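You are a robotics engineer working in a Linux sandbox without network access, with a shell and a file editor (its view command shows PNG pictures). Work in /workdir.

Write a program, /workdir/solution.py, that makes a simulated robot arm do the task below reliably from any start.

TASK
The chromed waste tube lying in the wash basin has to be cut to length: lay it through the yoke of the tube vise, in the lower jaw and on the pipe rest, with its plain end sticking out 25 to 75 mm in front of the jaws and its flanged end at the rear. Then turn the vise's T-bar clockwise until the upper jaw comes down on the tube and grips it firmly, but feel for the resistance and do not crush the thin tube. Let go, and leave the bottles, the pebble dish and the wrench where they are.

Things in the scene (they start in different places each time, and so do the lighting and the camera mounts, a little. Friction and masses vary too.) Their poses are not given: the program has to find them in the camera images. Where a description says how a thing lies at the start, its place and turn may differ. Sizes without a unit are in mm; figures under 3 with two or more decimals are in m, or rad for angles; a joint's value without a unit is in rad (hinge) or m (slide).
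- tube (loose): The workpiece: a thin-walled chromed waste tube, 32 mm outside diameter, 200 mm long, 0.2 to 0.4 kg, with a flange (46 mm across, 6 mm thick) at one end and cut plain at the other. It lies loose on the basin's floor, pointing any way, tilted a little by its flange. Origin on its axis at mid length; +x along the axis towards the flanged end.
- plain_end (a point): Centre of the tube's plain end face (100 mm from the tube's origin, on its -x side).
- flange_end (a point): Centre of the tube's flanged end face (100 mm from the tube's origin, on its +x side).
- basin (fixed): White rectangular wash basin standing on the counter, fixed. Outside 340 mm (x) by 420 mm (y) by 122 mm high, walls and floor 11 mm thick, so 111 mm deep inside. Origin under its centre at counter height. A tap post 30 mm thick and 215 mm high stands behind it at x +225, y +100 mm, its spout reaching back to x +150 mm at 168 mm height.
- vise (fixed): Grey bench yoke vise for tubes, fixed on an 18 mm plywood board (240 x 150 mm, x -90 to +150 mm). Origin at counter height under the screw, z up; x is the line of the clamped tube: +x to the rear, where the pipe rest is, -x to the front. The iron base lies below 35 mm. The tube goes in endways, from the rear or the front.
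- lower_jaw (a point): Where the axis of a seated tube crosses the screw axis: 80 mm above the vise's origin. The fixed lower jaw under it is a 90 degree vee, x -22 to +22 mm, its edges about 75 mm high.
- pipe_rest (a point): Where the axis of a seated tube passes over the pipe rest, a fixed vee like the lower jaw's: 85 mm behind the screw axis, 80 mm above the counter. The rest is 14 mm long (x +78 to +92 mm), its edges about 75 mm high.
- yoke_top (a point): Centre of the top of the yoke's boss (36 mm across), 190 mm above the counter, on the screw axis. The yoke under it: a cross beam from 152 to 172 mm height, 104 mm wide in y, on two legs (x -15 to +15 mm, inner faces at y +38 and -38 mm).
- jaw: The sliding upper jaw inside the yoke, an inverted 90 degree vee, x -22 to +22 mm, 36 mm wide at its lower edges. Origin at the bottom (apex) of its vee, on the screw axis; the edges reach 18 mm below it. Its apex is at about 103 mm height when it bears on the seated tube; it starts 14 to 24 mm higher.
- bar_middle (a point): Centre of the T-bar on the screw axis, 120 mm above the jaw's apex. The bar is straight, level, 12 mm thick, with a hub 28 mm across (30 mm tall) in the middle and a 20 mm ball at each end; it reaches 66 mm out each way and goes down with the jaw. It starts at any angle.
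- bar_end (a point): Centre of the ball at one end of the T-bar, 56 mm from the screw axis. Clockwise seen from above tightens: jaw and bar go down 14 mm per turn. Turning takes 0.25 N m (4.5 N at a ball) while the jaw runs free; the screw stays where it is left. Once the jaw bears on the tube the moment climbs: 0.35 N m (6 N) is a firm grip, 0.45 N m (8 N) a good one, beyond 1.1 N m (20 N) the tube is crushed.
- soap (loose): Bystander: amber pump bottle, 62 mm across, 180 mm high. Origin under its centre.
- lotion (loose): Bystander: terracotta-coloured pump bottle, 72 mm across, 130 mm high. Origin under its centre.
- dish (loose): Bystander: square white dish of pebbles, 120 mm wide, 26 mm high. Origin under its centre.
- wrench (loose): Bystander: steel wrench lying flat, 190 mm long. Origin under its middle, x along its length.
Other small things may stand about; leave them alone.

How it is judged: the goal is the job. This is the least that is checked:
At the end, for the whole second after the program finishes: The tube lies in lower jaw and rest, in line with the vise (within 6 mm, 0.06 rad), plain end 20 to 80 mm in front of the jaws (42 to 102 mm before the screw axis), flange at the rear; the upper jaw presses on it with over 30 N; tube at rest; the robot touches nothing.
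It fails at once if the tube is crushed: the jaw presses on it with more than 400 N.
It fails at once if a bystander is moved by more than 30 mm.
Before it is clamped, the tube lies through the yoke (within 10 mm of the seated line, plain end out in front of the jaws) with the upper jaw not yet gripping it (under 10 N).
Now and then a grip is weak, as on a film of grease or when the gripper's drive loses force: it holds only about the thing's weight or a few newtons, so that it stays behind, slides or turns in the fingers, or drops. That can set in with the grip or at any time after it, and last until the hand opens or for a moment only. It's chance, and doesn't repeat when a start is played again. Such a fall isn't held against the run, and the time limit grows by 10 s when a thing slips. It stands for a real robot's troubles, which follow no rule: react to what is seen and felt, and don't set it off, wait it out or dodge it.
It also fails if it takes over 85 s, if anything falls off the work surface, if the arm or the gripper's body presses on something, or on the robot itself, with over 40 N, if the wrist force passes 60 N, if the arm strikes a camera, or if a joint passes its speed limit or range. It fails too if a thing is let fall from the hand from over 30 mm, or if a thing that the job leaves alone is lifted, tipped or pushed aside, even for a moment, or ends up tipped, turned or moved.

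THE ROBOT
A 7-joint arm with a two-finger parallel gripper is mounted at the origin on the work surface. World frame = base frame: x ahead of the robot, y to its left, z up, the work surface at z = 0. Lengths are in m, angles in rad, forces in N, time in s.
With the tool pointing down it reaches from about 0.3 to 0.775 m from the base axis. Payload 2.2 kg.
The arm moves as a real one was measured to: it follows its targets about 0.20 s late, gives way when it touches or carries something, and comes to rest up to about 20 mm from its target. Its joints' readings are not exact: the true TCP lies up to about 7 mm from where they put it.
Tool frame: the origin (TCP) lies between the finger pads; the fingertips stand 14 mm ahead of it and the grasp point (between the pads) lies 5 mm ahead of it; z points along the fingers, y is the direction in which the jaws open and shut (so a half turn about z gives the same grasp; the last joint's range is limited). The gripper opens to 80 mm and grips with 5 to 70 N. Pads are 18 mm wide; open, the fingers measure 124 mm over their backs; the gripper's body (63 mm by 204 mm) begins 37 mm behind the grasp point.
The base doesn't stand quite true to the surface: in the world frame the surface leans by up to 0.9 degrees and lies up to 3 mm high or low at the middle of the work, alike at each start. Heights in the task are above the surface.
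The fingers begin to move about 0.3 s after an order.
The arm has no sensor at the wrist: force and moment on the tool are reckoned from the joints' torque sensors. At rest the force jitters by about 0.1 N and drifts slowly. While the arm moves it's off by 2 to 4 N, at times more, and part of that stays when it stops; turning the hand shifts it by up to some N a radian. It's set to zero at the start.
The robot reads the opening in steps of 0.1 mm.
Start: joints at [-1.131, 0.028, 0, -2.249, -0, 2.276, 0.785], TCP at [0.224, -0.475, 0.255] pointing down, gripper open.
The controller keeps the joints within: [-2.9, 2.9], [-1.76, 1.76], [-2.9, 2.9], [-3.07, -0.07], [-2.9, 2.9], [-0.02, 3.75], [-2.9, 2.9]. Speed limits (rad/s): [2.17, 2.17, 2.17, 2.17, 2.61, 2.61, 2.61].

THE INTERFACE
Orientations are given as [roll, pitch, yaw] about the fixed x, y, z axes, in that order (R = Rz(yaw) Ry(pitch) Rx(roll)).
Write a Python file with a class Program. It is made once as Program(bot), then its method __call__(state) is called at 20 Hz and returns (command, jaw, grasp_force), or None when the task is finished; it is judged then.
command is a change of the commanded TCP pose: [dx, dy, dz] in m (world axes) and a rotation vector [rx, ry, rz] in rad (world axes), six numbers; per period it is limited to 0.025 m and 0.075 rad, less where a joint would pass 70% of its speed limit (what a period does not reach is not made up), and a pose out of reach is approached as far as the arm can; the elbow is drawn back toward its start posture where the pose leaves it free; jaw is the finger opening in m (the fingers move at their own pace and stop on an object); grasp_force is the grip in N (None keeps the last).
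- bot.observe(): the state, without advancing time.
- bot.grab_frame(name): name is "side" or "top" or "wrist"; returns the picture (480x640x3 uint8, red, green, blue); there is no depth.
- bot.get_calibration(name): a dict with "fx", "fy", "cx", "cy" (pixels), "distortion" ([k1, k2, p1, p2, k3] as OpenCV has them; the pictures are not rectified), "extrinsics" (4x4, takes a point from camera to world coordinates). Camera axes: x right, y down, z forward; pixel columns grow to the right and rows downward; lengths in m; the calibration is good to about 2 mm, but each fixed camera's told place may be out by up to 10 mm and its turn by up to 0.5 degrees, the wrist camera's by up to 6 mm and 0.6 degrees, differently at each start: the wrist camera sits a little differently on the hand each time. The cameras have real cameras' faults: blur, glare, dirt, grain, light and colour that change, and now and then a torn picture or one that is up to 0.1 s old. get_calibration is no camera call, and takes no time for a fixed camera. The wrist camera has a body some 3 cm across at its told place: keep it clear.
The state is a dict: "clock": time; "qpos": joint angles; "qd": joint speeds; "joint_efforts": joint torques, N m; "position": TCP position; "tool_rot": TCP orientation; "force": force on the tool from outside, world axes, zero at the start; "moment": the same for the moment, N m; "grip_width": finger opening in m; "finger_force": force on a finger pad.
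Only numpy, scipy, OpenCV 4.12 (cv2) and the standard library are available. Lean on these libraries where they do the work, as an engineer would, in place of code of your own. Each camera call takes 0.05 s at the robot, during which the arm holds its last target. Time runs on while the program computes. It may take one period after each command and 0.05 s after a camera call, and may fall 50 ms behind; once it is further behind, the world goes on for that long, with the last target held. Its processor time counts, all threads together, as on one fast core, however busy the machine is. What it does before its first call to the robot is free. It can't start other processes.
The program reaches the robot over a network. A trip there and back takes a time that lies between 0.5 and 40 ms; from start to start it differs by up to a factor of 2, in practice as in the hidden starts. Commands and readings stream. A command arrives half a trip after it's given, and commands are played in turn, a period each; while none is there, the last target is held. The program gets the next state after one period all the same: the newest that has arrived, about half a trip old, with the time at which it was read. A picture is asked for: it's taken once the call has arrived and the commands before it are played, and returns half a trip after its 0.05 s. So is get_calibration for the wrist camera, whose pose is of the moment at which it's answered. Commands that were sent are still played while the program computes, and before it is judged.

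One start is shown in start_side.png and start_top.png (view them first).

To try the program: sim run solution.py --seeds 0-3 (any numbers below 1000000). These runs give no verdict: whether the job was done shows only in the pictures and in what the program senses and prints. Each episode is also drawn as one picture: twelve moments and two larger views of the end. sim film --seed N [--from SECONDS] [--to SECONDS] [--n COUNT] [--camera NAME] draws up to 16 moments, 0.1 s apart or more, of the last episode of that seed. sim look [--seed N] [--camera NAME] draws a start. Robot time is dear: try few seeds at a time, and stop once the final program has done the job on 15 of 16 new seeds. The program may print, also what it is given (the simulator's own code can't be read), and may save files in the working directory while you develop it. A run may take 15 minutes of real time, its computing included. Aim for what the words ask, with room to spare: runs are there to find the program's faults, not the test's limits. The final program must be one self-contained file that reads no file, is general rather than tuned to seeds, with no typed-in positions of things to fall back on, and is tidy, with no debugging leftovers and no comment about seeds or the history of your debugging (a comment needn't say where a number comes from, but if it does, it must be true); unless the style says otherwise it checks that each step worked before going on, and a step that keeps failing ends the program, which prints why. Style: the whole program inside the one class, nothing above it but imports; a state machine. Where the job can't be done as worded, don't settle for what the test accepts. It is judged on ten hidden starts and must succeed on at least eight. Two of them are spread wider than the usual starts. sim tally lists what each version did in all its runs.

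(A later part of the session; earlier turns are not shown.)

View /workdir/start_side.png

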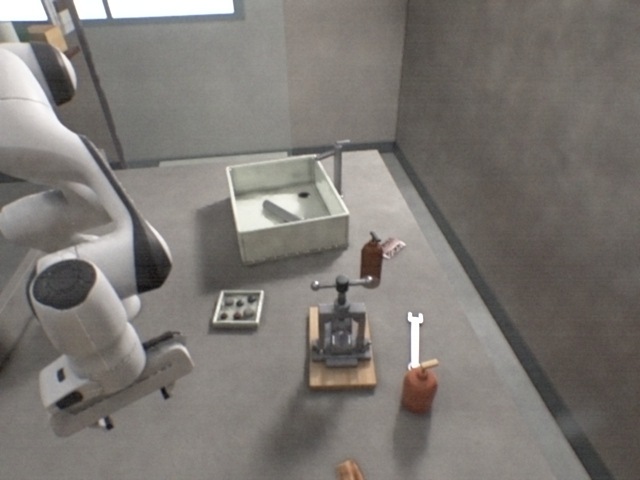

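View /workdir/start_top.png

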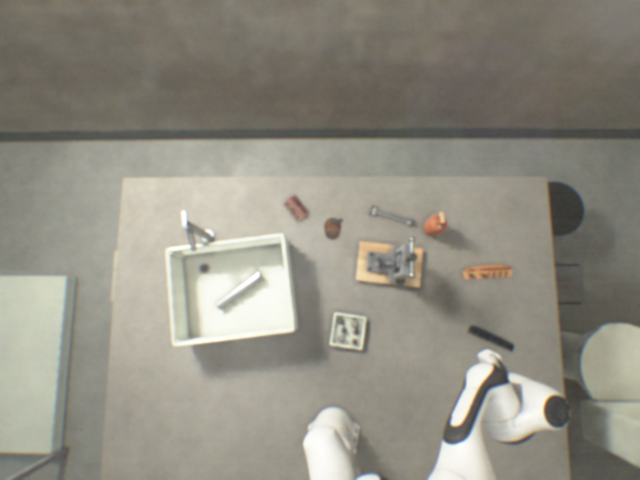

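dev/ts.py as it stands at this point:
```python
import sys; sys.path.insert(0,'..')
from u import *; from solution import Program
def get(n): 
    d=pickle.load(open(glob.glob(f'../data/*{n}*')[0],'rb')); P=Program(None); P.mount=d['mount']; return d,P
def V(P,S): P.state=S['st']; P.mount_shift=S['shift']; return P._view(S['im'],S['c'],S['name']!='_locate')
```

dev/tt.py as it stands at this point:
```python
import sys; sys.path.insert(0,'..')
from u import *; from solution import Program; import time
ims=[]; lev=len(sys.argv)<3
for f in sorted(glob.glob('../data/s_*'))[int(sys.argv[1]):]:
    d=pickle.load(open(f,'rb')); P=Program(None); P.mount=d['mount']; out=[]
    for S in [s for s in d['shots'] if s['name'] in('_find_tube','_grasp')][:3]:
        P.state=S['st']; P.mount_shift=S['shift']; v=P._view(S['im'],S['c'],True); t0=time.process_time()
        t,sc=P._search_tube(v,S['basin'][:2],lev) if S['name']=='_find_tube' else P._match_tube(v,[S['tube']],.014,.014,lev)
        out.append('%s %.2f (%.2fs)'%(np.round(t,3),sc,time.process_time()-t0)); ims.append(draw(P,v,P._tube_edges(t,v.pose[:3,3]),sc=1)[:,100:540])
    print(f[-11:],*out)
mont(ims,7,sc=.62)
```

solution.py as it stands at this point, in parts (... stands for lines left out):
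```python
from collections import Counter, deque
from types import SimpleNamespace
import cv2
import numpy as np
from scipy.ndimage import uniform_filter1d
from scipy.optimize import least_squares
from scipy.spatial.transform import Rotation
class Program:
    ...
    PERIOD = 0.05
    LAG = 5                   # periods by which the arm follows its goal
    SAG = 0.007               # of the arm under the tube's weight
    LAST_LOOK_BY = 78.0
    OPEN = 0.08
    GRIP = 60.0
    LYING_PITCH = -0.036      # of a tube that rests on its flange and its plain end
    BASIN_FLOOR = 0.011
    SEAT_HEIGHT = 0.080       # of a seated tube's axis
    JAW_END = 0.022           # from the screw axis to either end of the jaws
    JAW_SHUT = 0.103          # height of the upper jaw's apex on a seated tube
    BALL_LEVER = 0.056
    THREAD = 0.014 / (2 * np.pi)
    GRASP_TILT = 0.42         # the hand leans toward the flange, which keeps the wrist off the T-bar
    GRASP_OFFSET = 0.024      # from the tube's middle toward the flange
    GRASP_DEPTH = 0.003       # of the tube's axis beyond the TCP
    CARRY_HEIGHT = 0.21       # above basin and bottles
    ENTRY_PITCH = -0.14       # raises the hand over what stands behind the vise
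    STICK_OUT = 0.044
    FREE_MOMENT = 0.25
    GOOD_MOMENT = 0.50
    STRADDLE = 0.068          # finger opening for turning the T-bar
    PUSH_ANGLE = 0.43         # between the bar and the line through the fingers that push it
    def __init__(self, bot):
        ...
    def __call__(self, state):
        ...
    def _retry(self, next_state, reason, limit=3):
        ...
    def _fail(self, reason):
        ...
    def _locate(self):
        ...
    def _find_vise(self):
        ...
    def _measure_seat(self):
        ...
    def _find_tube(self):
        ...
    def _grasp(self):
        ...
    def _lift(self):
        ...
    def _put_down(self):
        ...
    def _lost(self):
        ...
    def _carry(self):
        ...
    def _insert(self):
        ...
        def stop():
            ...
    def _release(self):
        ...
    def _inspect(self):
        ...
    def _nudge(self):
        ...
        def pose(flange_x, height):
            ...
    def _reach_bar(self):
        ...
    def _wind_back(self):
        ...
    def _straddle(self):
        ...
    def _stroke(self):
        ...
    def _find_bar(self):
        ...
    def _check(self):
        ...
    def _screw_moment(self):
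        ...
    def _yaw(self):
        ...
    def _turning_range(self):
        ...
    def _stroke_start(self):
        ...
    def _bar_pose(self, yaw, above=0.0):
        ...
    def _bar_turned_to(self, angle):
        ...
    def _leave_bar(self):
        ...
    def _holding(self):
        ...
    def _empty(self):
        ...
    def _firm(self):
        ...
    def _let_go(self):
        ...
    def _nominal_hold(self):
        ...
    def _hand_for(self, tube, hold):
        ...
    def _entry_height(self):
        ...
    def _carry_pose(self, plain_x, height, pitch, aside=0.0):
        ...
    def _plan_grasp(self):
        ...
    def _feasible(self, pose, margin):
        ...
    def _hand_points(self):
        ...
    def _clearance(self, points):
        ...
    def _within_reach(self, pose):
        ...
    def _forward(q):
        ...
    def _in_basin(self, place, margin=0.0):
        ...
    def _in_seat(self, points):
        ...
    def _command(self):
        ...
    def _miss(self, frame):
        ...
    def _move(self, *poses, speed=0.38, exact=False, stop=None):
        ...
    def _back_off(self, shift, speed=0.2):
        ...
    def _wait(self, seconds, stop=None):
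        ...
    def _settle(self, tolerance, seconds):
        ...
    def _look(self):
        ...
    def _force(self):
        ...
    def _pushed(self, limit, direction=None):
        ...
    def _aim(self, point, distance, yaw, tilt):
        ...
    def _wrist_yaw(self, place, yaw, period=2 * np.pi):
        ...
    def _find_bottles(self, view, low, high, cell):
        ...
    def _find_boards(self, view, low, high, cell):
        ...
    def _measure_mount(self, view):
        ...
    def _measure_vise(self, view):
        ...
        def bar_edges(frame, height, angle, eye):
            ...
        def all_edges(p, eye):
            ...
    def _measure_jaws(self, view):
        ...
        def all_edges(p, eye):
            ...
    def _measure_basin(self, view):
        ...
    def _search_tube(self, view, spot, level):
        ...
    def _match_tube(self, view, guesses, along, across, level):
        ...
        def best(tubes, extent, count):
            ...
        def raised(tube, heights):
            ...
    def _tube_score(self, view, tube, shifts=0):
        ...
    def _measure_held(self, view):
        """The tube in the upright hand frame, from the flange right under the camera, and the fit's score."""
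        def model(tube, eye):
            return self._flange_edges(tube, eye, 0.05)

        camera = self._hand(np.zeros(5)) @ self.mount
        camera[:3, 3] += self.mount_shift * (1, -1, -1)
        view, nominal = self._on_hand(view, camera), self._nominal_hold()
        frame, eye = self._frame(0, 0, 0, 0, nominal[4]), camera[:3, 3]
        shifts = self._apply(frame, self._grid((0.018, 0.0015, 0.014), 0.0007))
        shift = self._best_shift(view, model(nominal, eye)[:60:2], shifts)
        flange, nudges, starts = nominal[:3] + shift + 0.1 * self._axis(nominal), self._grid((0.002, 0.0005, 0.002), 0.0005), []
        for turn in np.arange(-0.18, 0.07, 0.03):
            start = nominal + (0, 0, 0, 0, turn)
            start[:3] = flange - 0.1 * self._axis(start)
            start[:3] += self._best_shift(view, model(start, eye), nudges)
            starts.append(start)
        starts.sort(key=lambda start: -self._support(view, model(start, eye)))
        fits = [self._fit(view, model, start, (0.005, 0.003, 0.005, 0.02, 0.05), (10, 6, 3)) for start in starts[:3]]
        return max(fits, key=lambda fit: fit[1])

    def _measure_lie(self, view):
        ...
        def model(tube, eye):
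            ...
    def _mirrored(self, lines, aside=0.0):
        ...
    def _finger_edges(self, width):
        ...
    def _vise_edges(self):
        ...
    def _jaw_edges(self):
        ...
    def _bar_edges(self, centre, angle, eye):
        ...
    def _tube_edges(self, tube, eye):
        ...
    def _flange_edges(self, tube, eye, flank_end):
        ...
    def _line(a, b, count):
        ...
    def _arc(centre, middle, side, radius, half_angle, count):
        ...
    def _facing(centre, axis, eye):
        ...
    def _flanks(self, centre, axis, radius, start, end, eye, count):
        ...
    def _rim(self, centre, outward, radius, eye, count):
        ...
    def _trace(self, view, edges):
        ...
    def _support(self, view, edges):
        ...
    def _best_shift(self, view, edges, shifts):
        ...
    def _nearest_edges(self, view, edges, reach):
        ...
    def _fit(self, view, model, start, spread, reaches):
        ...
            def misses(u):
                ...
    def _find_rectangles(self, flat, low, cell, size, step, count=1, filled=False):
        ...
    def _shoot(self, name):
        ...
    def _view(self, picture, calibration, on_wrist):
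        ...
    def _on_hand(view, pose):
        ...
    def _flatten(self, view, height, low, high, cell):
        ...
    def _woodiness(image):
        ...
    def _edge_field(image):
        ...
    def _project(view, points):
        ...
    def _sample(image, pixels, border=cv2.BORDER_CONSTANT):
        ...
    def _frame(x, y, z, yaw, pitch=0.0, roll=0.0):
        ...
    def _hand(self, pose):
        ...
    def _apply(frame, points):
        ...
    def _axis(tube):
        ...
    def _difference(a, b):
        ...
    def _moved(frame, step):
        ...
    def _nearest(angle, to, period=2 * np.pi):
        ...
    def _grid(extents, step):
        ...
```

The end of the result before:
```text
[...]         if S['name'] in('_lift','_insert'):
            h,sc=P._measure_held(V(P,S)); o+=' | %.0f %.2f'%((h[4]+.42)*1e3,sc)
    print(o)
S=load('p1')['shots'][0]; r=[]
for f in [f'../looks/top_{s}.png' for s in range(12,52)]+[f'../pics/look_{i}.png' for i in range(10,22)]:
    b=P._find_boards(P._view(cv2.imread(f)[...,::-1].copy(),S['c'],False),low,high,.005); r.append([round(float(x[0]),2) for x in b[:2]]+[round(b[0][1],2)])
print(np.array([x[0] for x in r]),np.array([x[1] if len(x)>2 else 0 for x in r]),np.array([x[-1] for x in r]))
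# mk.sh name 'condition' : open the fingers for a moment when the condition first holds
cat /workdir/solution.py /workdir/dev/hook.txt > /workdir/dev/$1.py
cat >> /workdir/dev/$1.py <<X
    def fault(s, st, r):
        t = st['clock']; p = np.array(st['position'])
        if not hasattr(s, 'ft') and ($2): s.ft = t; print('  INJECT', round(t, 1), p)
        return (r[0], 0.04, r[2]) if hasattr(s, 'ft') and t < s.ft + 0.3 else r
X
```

```bash
cd /workdir/dev; cat u.py | head -60; cat > th.py <<'X'
from ts import *
d,P=get('247.882')
ims=[]
for S in d['shots']:
    print(S['name'], round(S['st']['clock'],1), S['st']['finger_force'])
    if S['name'] in('_lift','_insert'):
        h,sc=P._measure_held(V(P,S)); print(np.round((h-P._nominal_hold())*1e3,1),sc)
        ims.append(S['im'][...,::-1])
ims=ims[:4]
while len(ims)<4: ims.append(ims[0]*0)
cv2.imwrite('../m.png',np.vstack([np.hstack(ims[:2]),np.hstack(ims[2:])]))
X
python3 th.py; tail -8 fe.py
```

View /workdir/m.png

```text
import numpy as np, cv2, pickle, glob
np.set_printoptions(precision=4,suppress=True,linewidth=170)
def load(tag,i=-1): return pickle.load(open(sorted(glob.glob(f'/workdir/data/{tag}_*'))[i],'rb'))
def mont(ims,n,f='m.png',sc=1):
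    ims=list(ims)
    while len(ims)%n: ims.append(ims[0]*0)
    m=np.vstack([np.hstack(ims[i:i+n]) for i in range(0,len(ims),n)])[...,::-1]
    cv2.imwrite('/workdir/'+f,cv2.resize(m,None,fx=sc,fy=sc,interpolation=cv2.INTER_AREA if sc<1 else cv2.INTER_CUBIC))
def plot(t,series,f='plot.png',W=1500,H=190):
    out=[]
    for name,Y in series:
        Y=np.array(Y,float).reshape(len(t),-1); im=np.full((H,W,3),255,np.uint8); lo,hi=Y.min(),Y.max()+1e-9
        X=lambda v:(50+(v-t[0])/(t[-1]-t[0])*(W-60))
        for k in range(5):
            y=int(H-15-k/4*(H-30)); cv2.line(im,(50,y),(W,y),(220,)*3); cv2.putText(im,f'{lo+(hi-lo)*k/4:.3g}',(0,y+4),0,.4,(0,0,0))
        st=1 if t[-1]-t[0]<40 else 2
        for k in range(int(t[0])+1,int(t[-1])+1,st):
            cv2.line(im,(int(X(k)),0),(int(X(k)),H),(230,)*3); cv2.putText(im,str(k),(int(X(k)),H-2),0,.35,(0,0,0))
        for j in range(Y.shape[1]):
            cv2.polylines(im,[np.c_[X(np.array(t)),H-15-(Y[:,j]-lo)/(hi-lo)*(H-30)].astype(np.int32)],False,[(0,0,255),(0,160,0),(255,0,0),(0,0,0)][j%4],1,16)
        cv2.putText(im,name,(60,12),0,.5,(0,0,0)); out.append(im)
    cv2.imwrite('/workdir/'+f,np.vstack(out))
def draw(P,view,edges,im=None,sc=2,col=(255,0,0)):
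    if im is None: im=cv2.resize(np.clip(view.image,0,255).astype(np.uint8),None,fx=sc,fy=sc,interpolation=cv2.INTER_CUBIC)
    for p in P._project(view,edges).mean(1):
        if np.abs(p).max()<5000: cv2.circle(im,tuple(np.round(((p+.5)*sc-.5)*16).astype(int)),20,col,-1,16,4)
    return im
_locate 0.0 0.0
_find_vise 4.0 0.0
_measure_seat 6.8 0.0
_find_tube 9.7 0.0
_grasp 12.0 0.0
_grasp 20.0 0.0
_lift 25.2 59.99333258718252
[  2.7   0.    1.   -7.  -36.1] 0.8004054746341643
_insert 28.5 4.999124631285667
[  1.7   0.2   1.5  -2.  -37.5] 0.4307233954875108
_insert 32.3 5.004367008805275
[  2.5  -0.2   2.5 -10.5  17.7] 0.45035128371901617
_insert 35.6 4.942127242684364
[  3.2  -1.3   1.8  -3.6 -67. ] 0.33195493329399217
_grasp 44.3 0.0
_lift 49.5 59.985349494963884
[  0.5   0.1   1.2  -8.4 -29. ] 0.8078406408224719
_insert 52.8 59.98507261276245
[  0.5   0.1   1.3  -8.7 -28.1] 0.8019763491440122
_inspect 60.0 0.0
            if ff and s.pushes: print('  peak ff %.1f free %.1f' % (max(ff[-30:]), np.percentile(s.pushes, 30)))
            print(' '.join(s.line)); name = f'/workdir/data/{s.TAG}_{time.time():.3f}.pkl'; print(name)
            pickle.dump(dict(log=s.L, shots=s.S, vise=getattr(s, 'seat', None), bar=getattr(s, 'bar', None), mount=s.mount, gap=getattr(s, 'jaw_gap', None)), open(name, 'wb'))
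        return r
    def fault(s, st, r):
        if not hasattr(s, 'ft') and s.last == '_carry' and st['clock'] > s.t0 + 0.5: s.ft = 1; print('  INJECT low force')
        if getattr(s, 'ft', 0) == 1 and r[1] > 0.01: s.ft = 2
        return (r[0], r[1], 5.0) if getattr(s, 'ft', 0) == 1 else r
```

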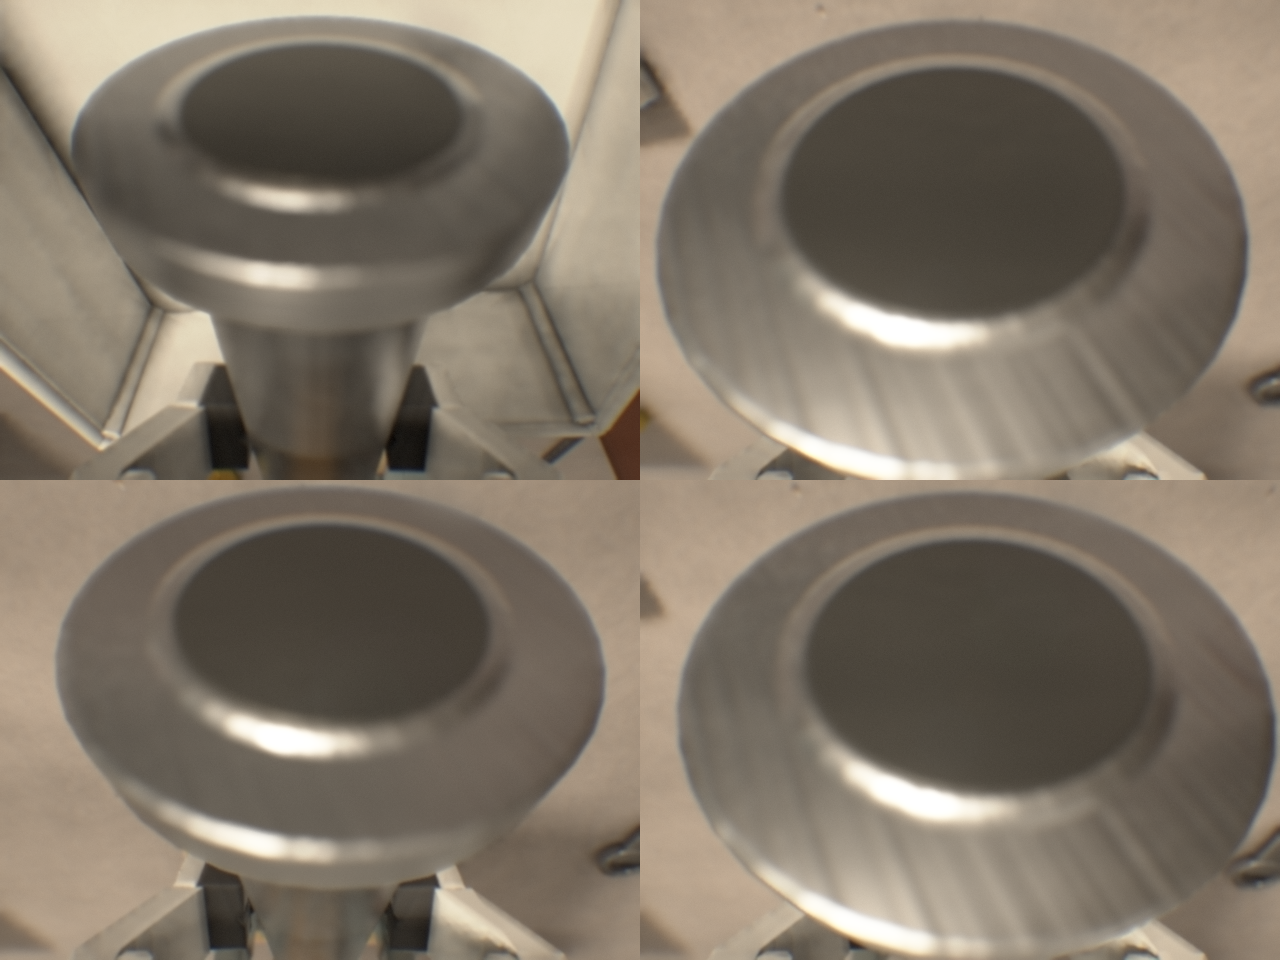

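```bash
cd /workdir; cp solution.py dev/sol_before_held.py; python3 - <<'X'
s=open('solution.py').read()
old=s[s.index("        frame, eye = self._frame(0, 0, 0, 0, nominal[4]), camera[:3, 3]\n"):s.index("        starts.sort(key=lambda start: -self._support(view, model(start, eye)))")]
new='''        eye, pivot, starts = camera[:3, 3], np.array([0, 0, -self.GRASP_DEPTH]), []
        for turn in np.arange(-0.30, 0.07, 0.03):
            start = nominal + (0, 0, 0, 0, turn)
            start[:3] = pivot - self.GRASP_OFFSET * self._axis(start)
            shifts = self._apply(self._frame(0, 0, 0, 0, start[4]), self._grid((0.018, 0.001, 0.007), 0.001))
            start[:3] += self._best_shift(view, model(start, eye)[:60:2], shifts)
            start[:3] += self._best_shift(view, model(start, eye), self._grid((0.0012, 0.0004, 0.0012), 0.0004))
            starts.append(start)
'''
s=s.replace(old,new)
open('solution.py','w').write(s)
X
cd dev; cat > th2.py <<'X'
from ts import *; import time, sol_before_held as O
for f in sorted(glob.glob('../data/s_*')):
    d,P=get(f[-11:]); Q=O.Program(None); Q.mount=d['mount']
    for S in d['shots']:
        if S['name'] in('_lift','_insert'):
            v=V(P,S); Q.state=P.state; Q.mount_shift=P.mount_shift
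            t=time.process_time(); h,sc=P._measure_held(v); t1=time.process_time(); g,sg=Q._measure_held(v); t2=time.process_time()
            print(f[-11:-4],S['name'],np.round((h-P._nominal_hold())*1e3,1),round(sc,2),'| old',round(sg,2),np.round((h-g)*1e3,1),'%.2f %.2f'%(t1-t,t2-t1))
X
python3 th2.py
```

```text
167.648 _lift [  3.8   0.1   1.9  -5.5 -34.3] 0.84 | old 0.84 [ 0.   0.  -0.   0.  -0.1] 0.15 0.42
167.648 _insert [  3.6   0.1   2.3  -6.2 -29.6] 0.76 | old 0.76 [ 0.  -0.  -0.   0.1 -0.2] 0.18 0.39
168.009 _lift [  2.2   0.3   1.8  -6.7 -30.7] 0.83 | old 0.83 [-0.   0.   0.  -0.1  0.1] 0.15 0.38
168.009 _insert [  2.4   0.4   1.7  -6.8 -32.6] 0.78 | old 0.78 [-0.   0.   0.1 -0.1  0.6] 0.19 0.41
168.307 _lift [  8.6  -0.2  -0.9  20.4 -32.1] 0.79 | old 0.79 [-0.  -0.   0.   0.1  0. ] 0.15 0.42
168.307 _insert [  8.3  -0.3  -0.5  21.1 -26.9] 0.62 | old 0.62 [-0.  -0.1  0.1  1.   0.6] 0.16 0.39
180.417 _lift [  1.7   0.    0.8   0.6 -36. ] 0.68 | old 0.68 [ 0.   0.  -0.  -0.  -0.3] 0.14 0.38
180.417 _insert [  1.8   0.1   0.7   0.1 -36. ] 0.7 | old 0.7 [ 0.  -0.  -0.2  0.4 -1.5] 0.15 0.36
345.676 _lift [ 5.1  0.6 -1.8  5.1 12.9] 0.31 | old 0.29 [-0.2  1.9 -0.3  4.  15. ] 0.16 0.37
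345.676 _lift [ 2.4  0.4  4.6 -3.6 35.2] 0.32 | old 0.3 [-0.7  1.5  6.2 -0.4 27.3] 0.16 0.39
345.676 _lift [  2.5  -0.2   1.5 -11.1  35.7] 0.32 | old 0.3 [ -3.    0.4  11.4 -11.4  88.6] 0.15 0.37
345.676 _lift [ 2.6 -0.2  3.7  5.2 29.7] 0.32 | old 0.34 [ 0.2 -0.   2.4 18.9 -0.1] 0.16 0.37
367.589 _lift [  3.   -0.3   2.1  19.1 -27.7] 0.77 | old 0.78 [-0.  -0.   0.1  0.2  0.9] 0.15 0.35
367.589 _insert [  2.9  -0.    2.1  17.6 -27.6] 0.78 | old 0.78 [ 0.   0.  -0.  -0.2 -0.1] 0.18 0.44
490.351 _lift [  3.   -0.3   2.6  20.  -28.2] 0.78 | old 0.78 [-0.  -0.   0.   0.1  0. ] 0.15 0.37
490.351 _insert [  2.9  -0.    2.5  17.2 -28.7] 0.78 | old 0.78 [-0.  -0.  -0.   0.1  0.1] 0.17 0.36
491.177 _lift [  7.4   0.1   3.   -7.  -32.6] 0.84 | old 0.84 [ 0.  -0.  -0.   0.1 -0.1] 0.13 0.43
491.177 _insert [  7.4   0.1   3.1  -7.2 -32.7] 0.7 | old 0.71 [-0.  -0.   0.   0.1  0.1] 0.17 0.42
623.113 _lift [  1.7  -0.   -0.9   0.1 -39.5] 0.79 | old 0.79 [-0.  -0.   0.   0.2  0. ] 0.15 0.41
623.113 _insert [  1.9   0.2  -1.   -0.7 -42.7] 0.79 | old 0.79 [-0.  -0.   0.   0.2  0.2] 0.16 0.37
631.052 _lift [  1.8   0.2   1.5  -4.4 -28.9] 0.88 | old 0.88 [ 0. -0. -0.  0. -0.] 0.15 0.40
631.052 _insert [  1.9   0.3   1.6  -4.4 -29.2] 0.86 | old 0.86 [ 0. -0. -0.  0. -0.] 0.16 0.39
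632.512 _lift [  2.4  -0.2   1.9  13.1 -28.3] 0.77 | old 0.77 [-0.   0.   0.1 -0.1  1.2] 0.16 0.41
632.512 _insert [  2.4   0.    1.8  11.5 -29.2] 0.8 | old 0.8 [ 0.  -0.  -0.1  0.1 -0.8] 0.16 0.39
698.605 _lift [  2.8  -0.2  -2.6   2.7 -99.8] 0.73 | old 0.75 [ 0.2  0.2 -0.5 -2.1 -5.6] 0.15 0.41
698.605 _insert [  2.8   0.   -2.6   1.1 -98.1] 0.81 | old 0.81 [ 0.   0.  -0.1 -0.6 -1. ] 0.15 0.38
771.229 _lift [  6.    0.2   1.    0.4 -24.9] 0.79 | old 0.79 [-0.  -0.   0.   0.1  0.3] 0.16 0.36
771.229 _insert [  5.9   0.2   1.3   1.1 -23.2] 0.73 | old 0.73 [ 0.   0.  -0.  -0.1 -0.1] 0.17 0.38
771.229 _insert [  5.9   0.2   1.4   0.5 -22.5] 0.71 | old 0.71 [ 0.   0.   0.   0.1 -0.1] 0.16 0.41
008.626 _lift [   9.8    0.7    9.3   -1.3 -148.3] 0.08 | old 0.12 [14.5  0.5 38.5 -4.5 41.9] 0.17 0.36
008.626 _lift [ -0.5   0.2   1.8  -6.7 -15.5] 0.72 | old 0.72 [ 0.   0.   0.  -0.6 -0.6] 0.18 0.37
008.626 _insert [ -0.5   0.3   1.5  -6.1 -17.1] 0.74 | old 0.74 [-0.  -0.   0.1  0.   0.7] 0.17 0.38
014.490 _lift [  3.8   0.4   2.2  -9.  -37.9] 0.82 | old 0.82 [-0.  -0.   0.   0.1  0.1] 0.15 0.41
014.490 _insert [  -2.3   -1.1   -3.7   -1.3 -273.1] 0.01 | old 0.06 [  4.   -1.6  23.2  -1.9 -98.4] 0.17 0.41
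014.490 _lift [  0.7   0.3   1.9  -2.9 -29.8] 0.83 | old 0.83 [-0.   0.   0.  -0.3 -0. ] 0.16 0.43
014.490 _insert [  0.8   0.3   1.8  -1.9 -31.1] 0.84 | old 0.84 [-0.  -0.   0.   0.1  0. ] 0.16 0.39
021.858 _lift [  7.1   0.4   2.2 -14.4 -34.7] 0.78 | old 0.76 [ 0.1  0.1 -0.1 -1.4 -2.2] 0.17 0.41
021.858 _insert [  7.    0.4   2.4 -13.5 -33.8] 0.83 | old 0.83 [ 0.  -0.  -0.   0.2 -0. ] 0.16 0.41
021.858 _lift [  3.7   0.3  -1.   -6.4 -20.3] 0.79 | old 0.79 [-0.  0.  0. -0.  0.] 0.16 0.41
021.858 _insert [  3.7   0.3  -1.   -6.2 -20.7] 0.79 | old 0.79 [-0.   0.   0.  -0.   0.2] 0.16 0.39
021.884 _lift [  2.3   0.1   1.6   2.4 -19.6] 0.76 | old 0.74 [-0.1 -0.   0.1  0.2  3.3] 0.17 0.44
021.884 _insert [ -10.7    0.3  -17.9   -5.9 -124.2] 0.14 | old 0.13 [   7.    -0.8  -11.    -0.5 -188.3] 0.18 0.37
024.512 _lift [  7.1   0.4   2.2 -14.4 -34.7] 0.78 | old 0.76 [ 0.1  0.1 -0.1 -1.4 -2.2] 0.16 0.41
024.512 _insert [  7.    0.4   2.4 -13.5 -33.8] 0.83 | old 0.83 [ 0.  -0.  -0.   0.2 -0. ] 0.15 0.42
024.512 _lift [  3.7   0.3  -1.   -6.4 -20.3] 0.79 | old 0.79 [-0.  0.  0. -0.  0.] 0.15 0.38
024.512 _insert [  3.7   0.3  -1.   -6.2 -20.7] 0.79 | old 0.79 [-0.   0.   0.  -0.   0.2] 0.15 0.36
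221.961 _lift [  0.2   0.3   1.8  -9.  -28.1] 0.78 | old 0.78 [-0.  -0.   0.   0.3  0. ] 0.16 0.40
221.961 _insert [  0.3   0.4   1.7 -10.  -30.2] 0.82 | old 0.82 [-0.  -0.   0.1  0.1  1. ] 0.15 0.40
247.882 _lift [  2.7   0.1   1.1  -7.3 -34.2] 0.8 | old 0.8 [-0.   0.   0.1 -0.3  1.9] 0.15 0.42
247.882 _insert [   5.7    0.1   -3.1   -0.7 -192.8] 0.62 | old 0.43 [   4.    -0.1   -4.6    1.3 -155.3] 0.16 0.42
247.882 _insert [   6.4    0.1   -3.9  -18.4 -150.4] 0.77 | old 0.45 [   3.9    0.3   -6.4   -7.9 -168.1] 0.16 0.63
247.882 _insert [   7.1   -0.3   -4.2  -18.4 -206.6] 0.57 | old 0.33 [   4.     1.    -6.   -14.8 -139.5] 0.15 0.40
247.882 _lift [  0.5   0.1   1.2  -8.4 -29. ] 0.81 | old 0.81 [-0.  -0.   0.   0.   0.1] 0.17 0.35
247.882 _insert [  0.5   0.1   1.3  -8.7 -28.3] 0.8 | old 0.8 [ 0.  -0.  -0.   0.  -0.2] 0.16 0.38
267.727 _lift [  2.3   0.1   1.5   2.6 -21.7] 0.76 | old 0.76 [ 0.   0.  -0.1  0.1 -2. ] 0.14 0.33
267.727 _insert [-15.9   0.3 -10.2  -0.1  -1.6] 0.12 | old 0.15 [-3.8  0.1  7.9 -0.8 85.9] 0.16 0.33
267.727 _lift [  3.1   0.3   1.7  -6.6 -30.7] 0.75 | old 0.75 [ 0.  -0.  -0.   0.1 -0.6] 0.17 0.55
267.727 _insert [  3.2   0.3   1.8  -7.  -29.8] 0.78 | old 0.78 [ 0.   0.  -0.  -0.2 -0.3] 0.13 0.36
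278.597 _lift [  2.3   0.1   1.5   2.6 -21.7] 0.76 | old 0.76 [ 0.   0.  -0.1  0.1 -2. ] 0.13 0.37
278.597 _insert [-15.9   0.3 -10.2  -0.1  -1.6] 0.12 | old 0.15 [-3.8  0.1  7.9 -0.8 85.9] 0.16 0.40
278.597 _lift [  3.1   0.3   1.7  -6.6 -30.7] 0.75 | old 0.75 [ 0.  -0.  -0.   0.1 -0.6] 0.16 0.39
278.597 _insert [  3.2   0.3   1.8  -7.  -29.8] 0.78 | old 0.78 [ 0.   0.  -0.  -0.2 -0.3] 0.16 0.38
```

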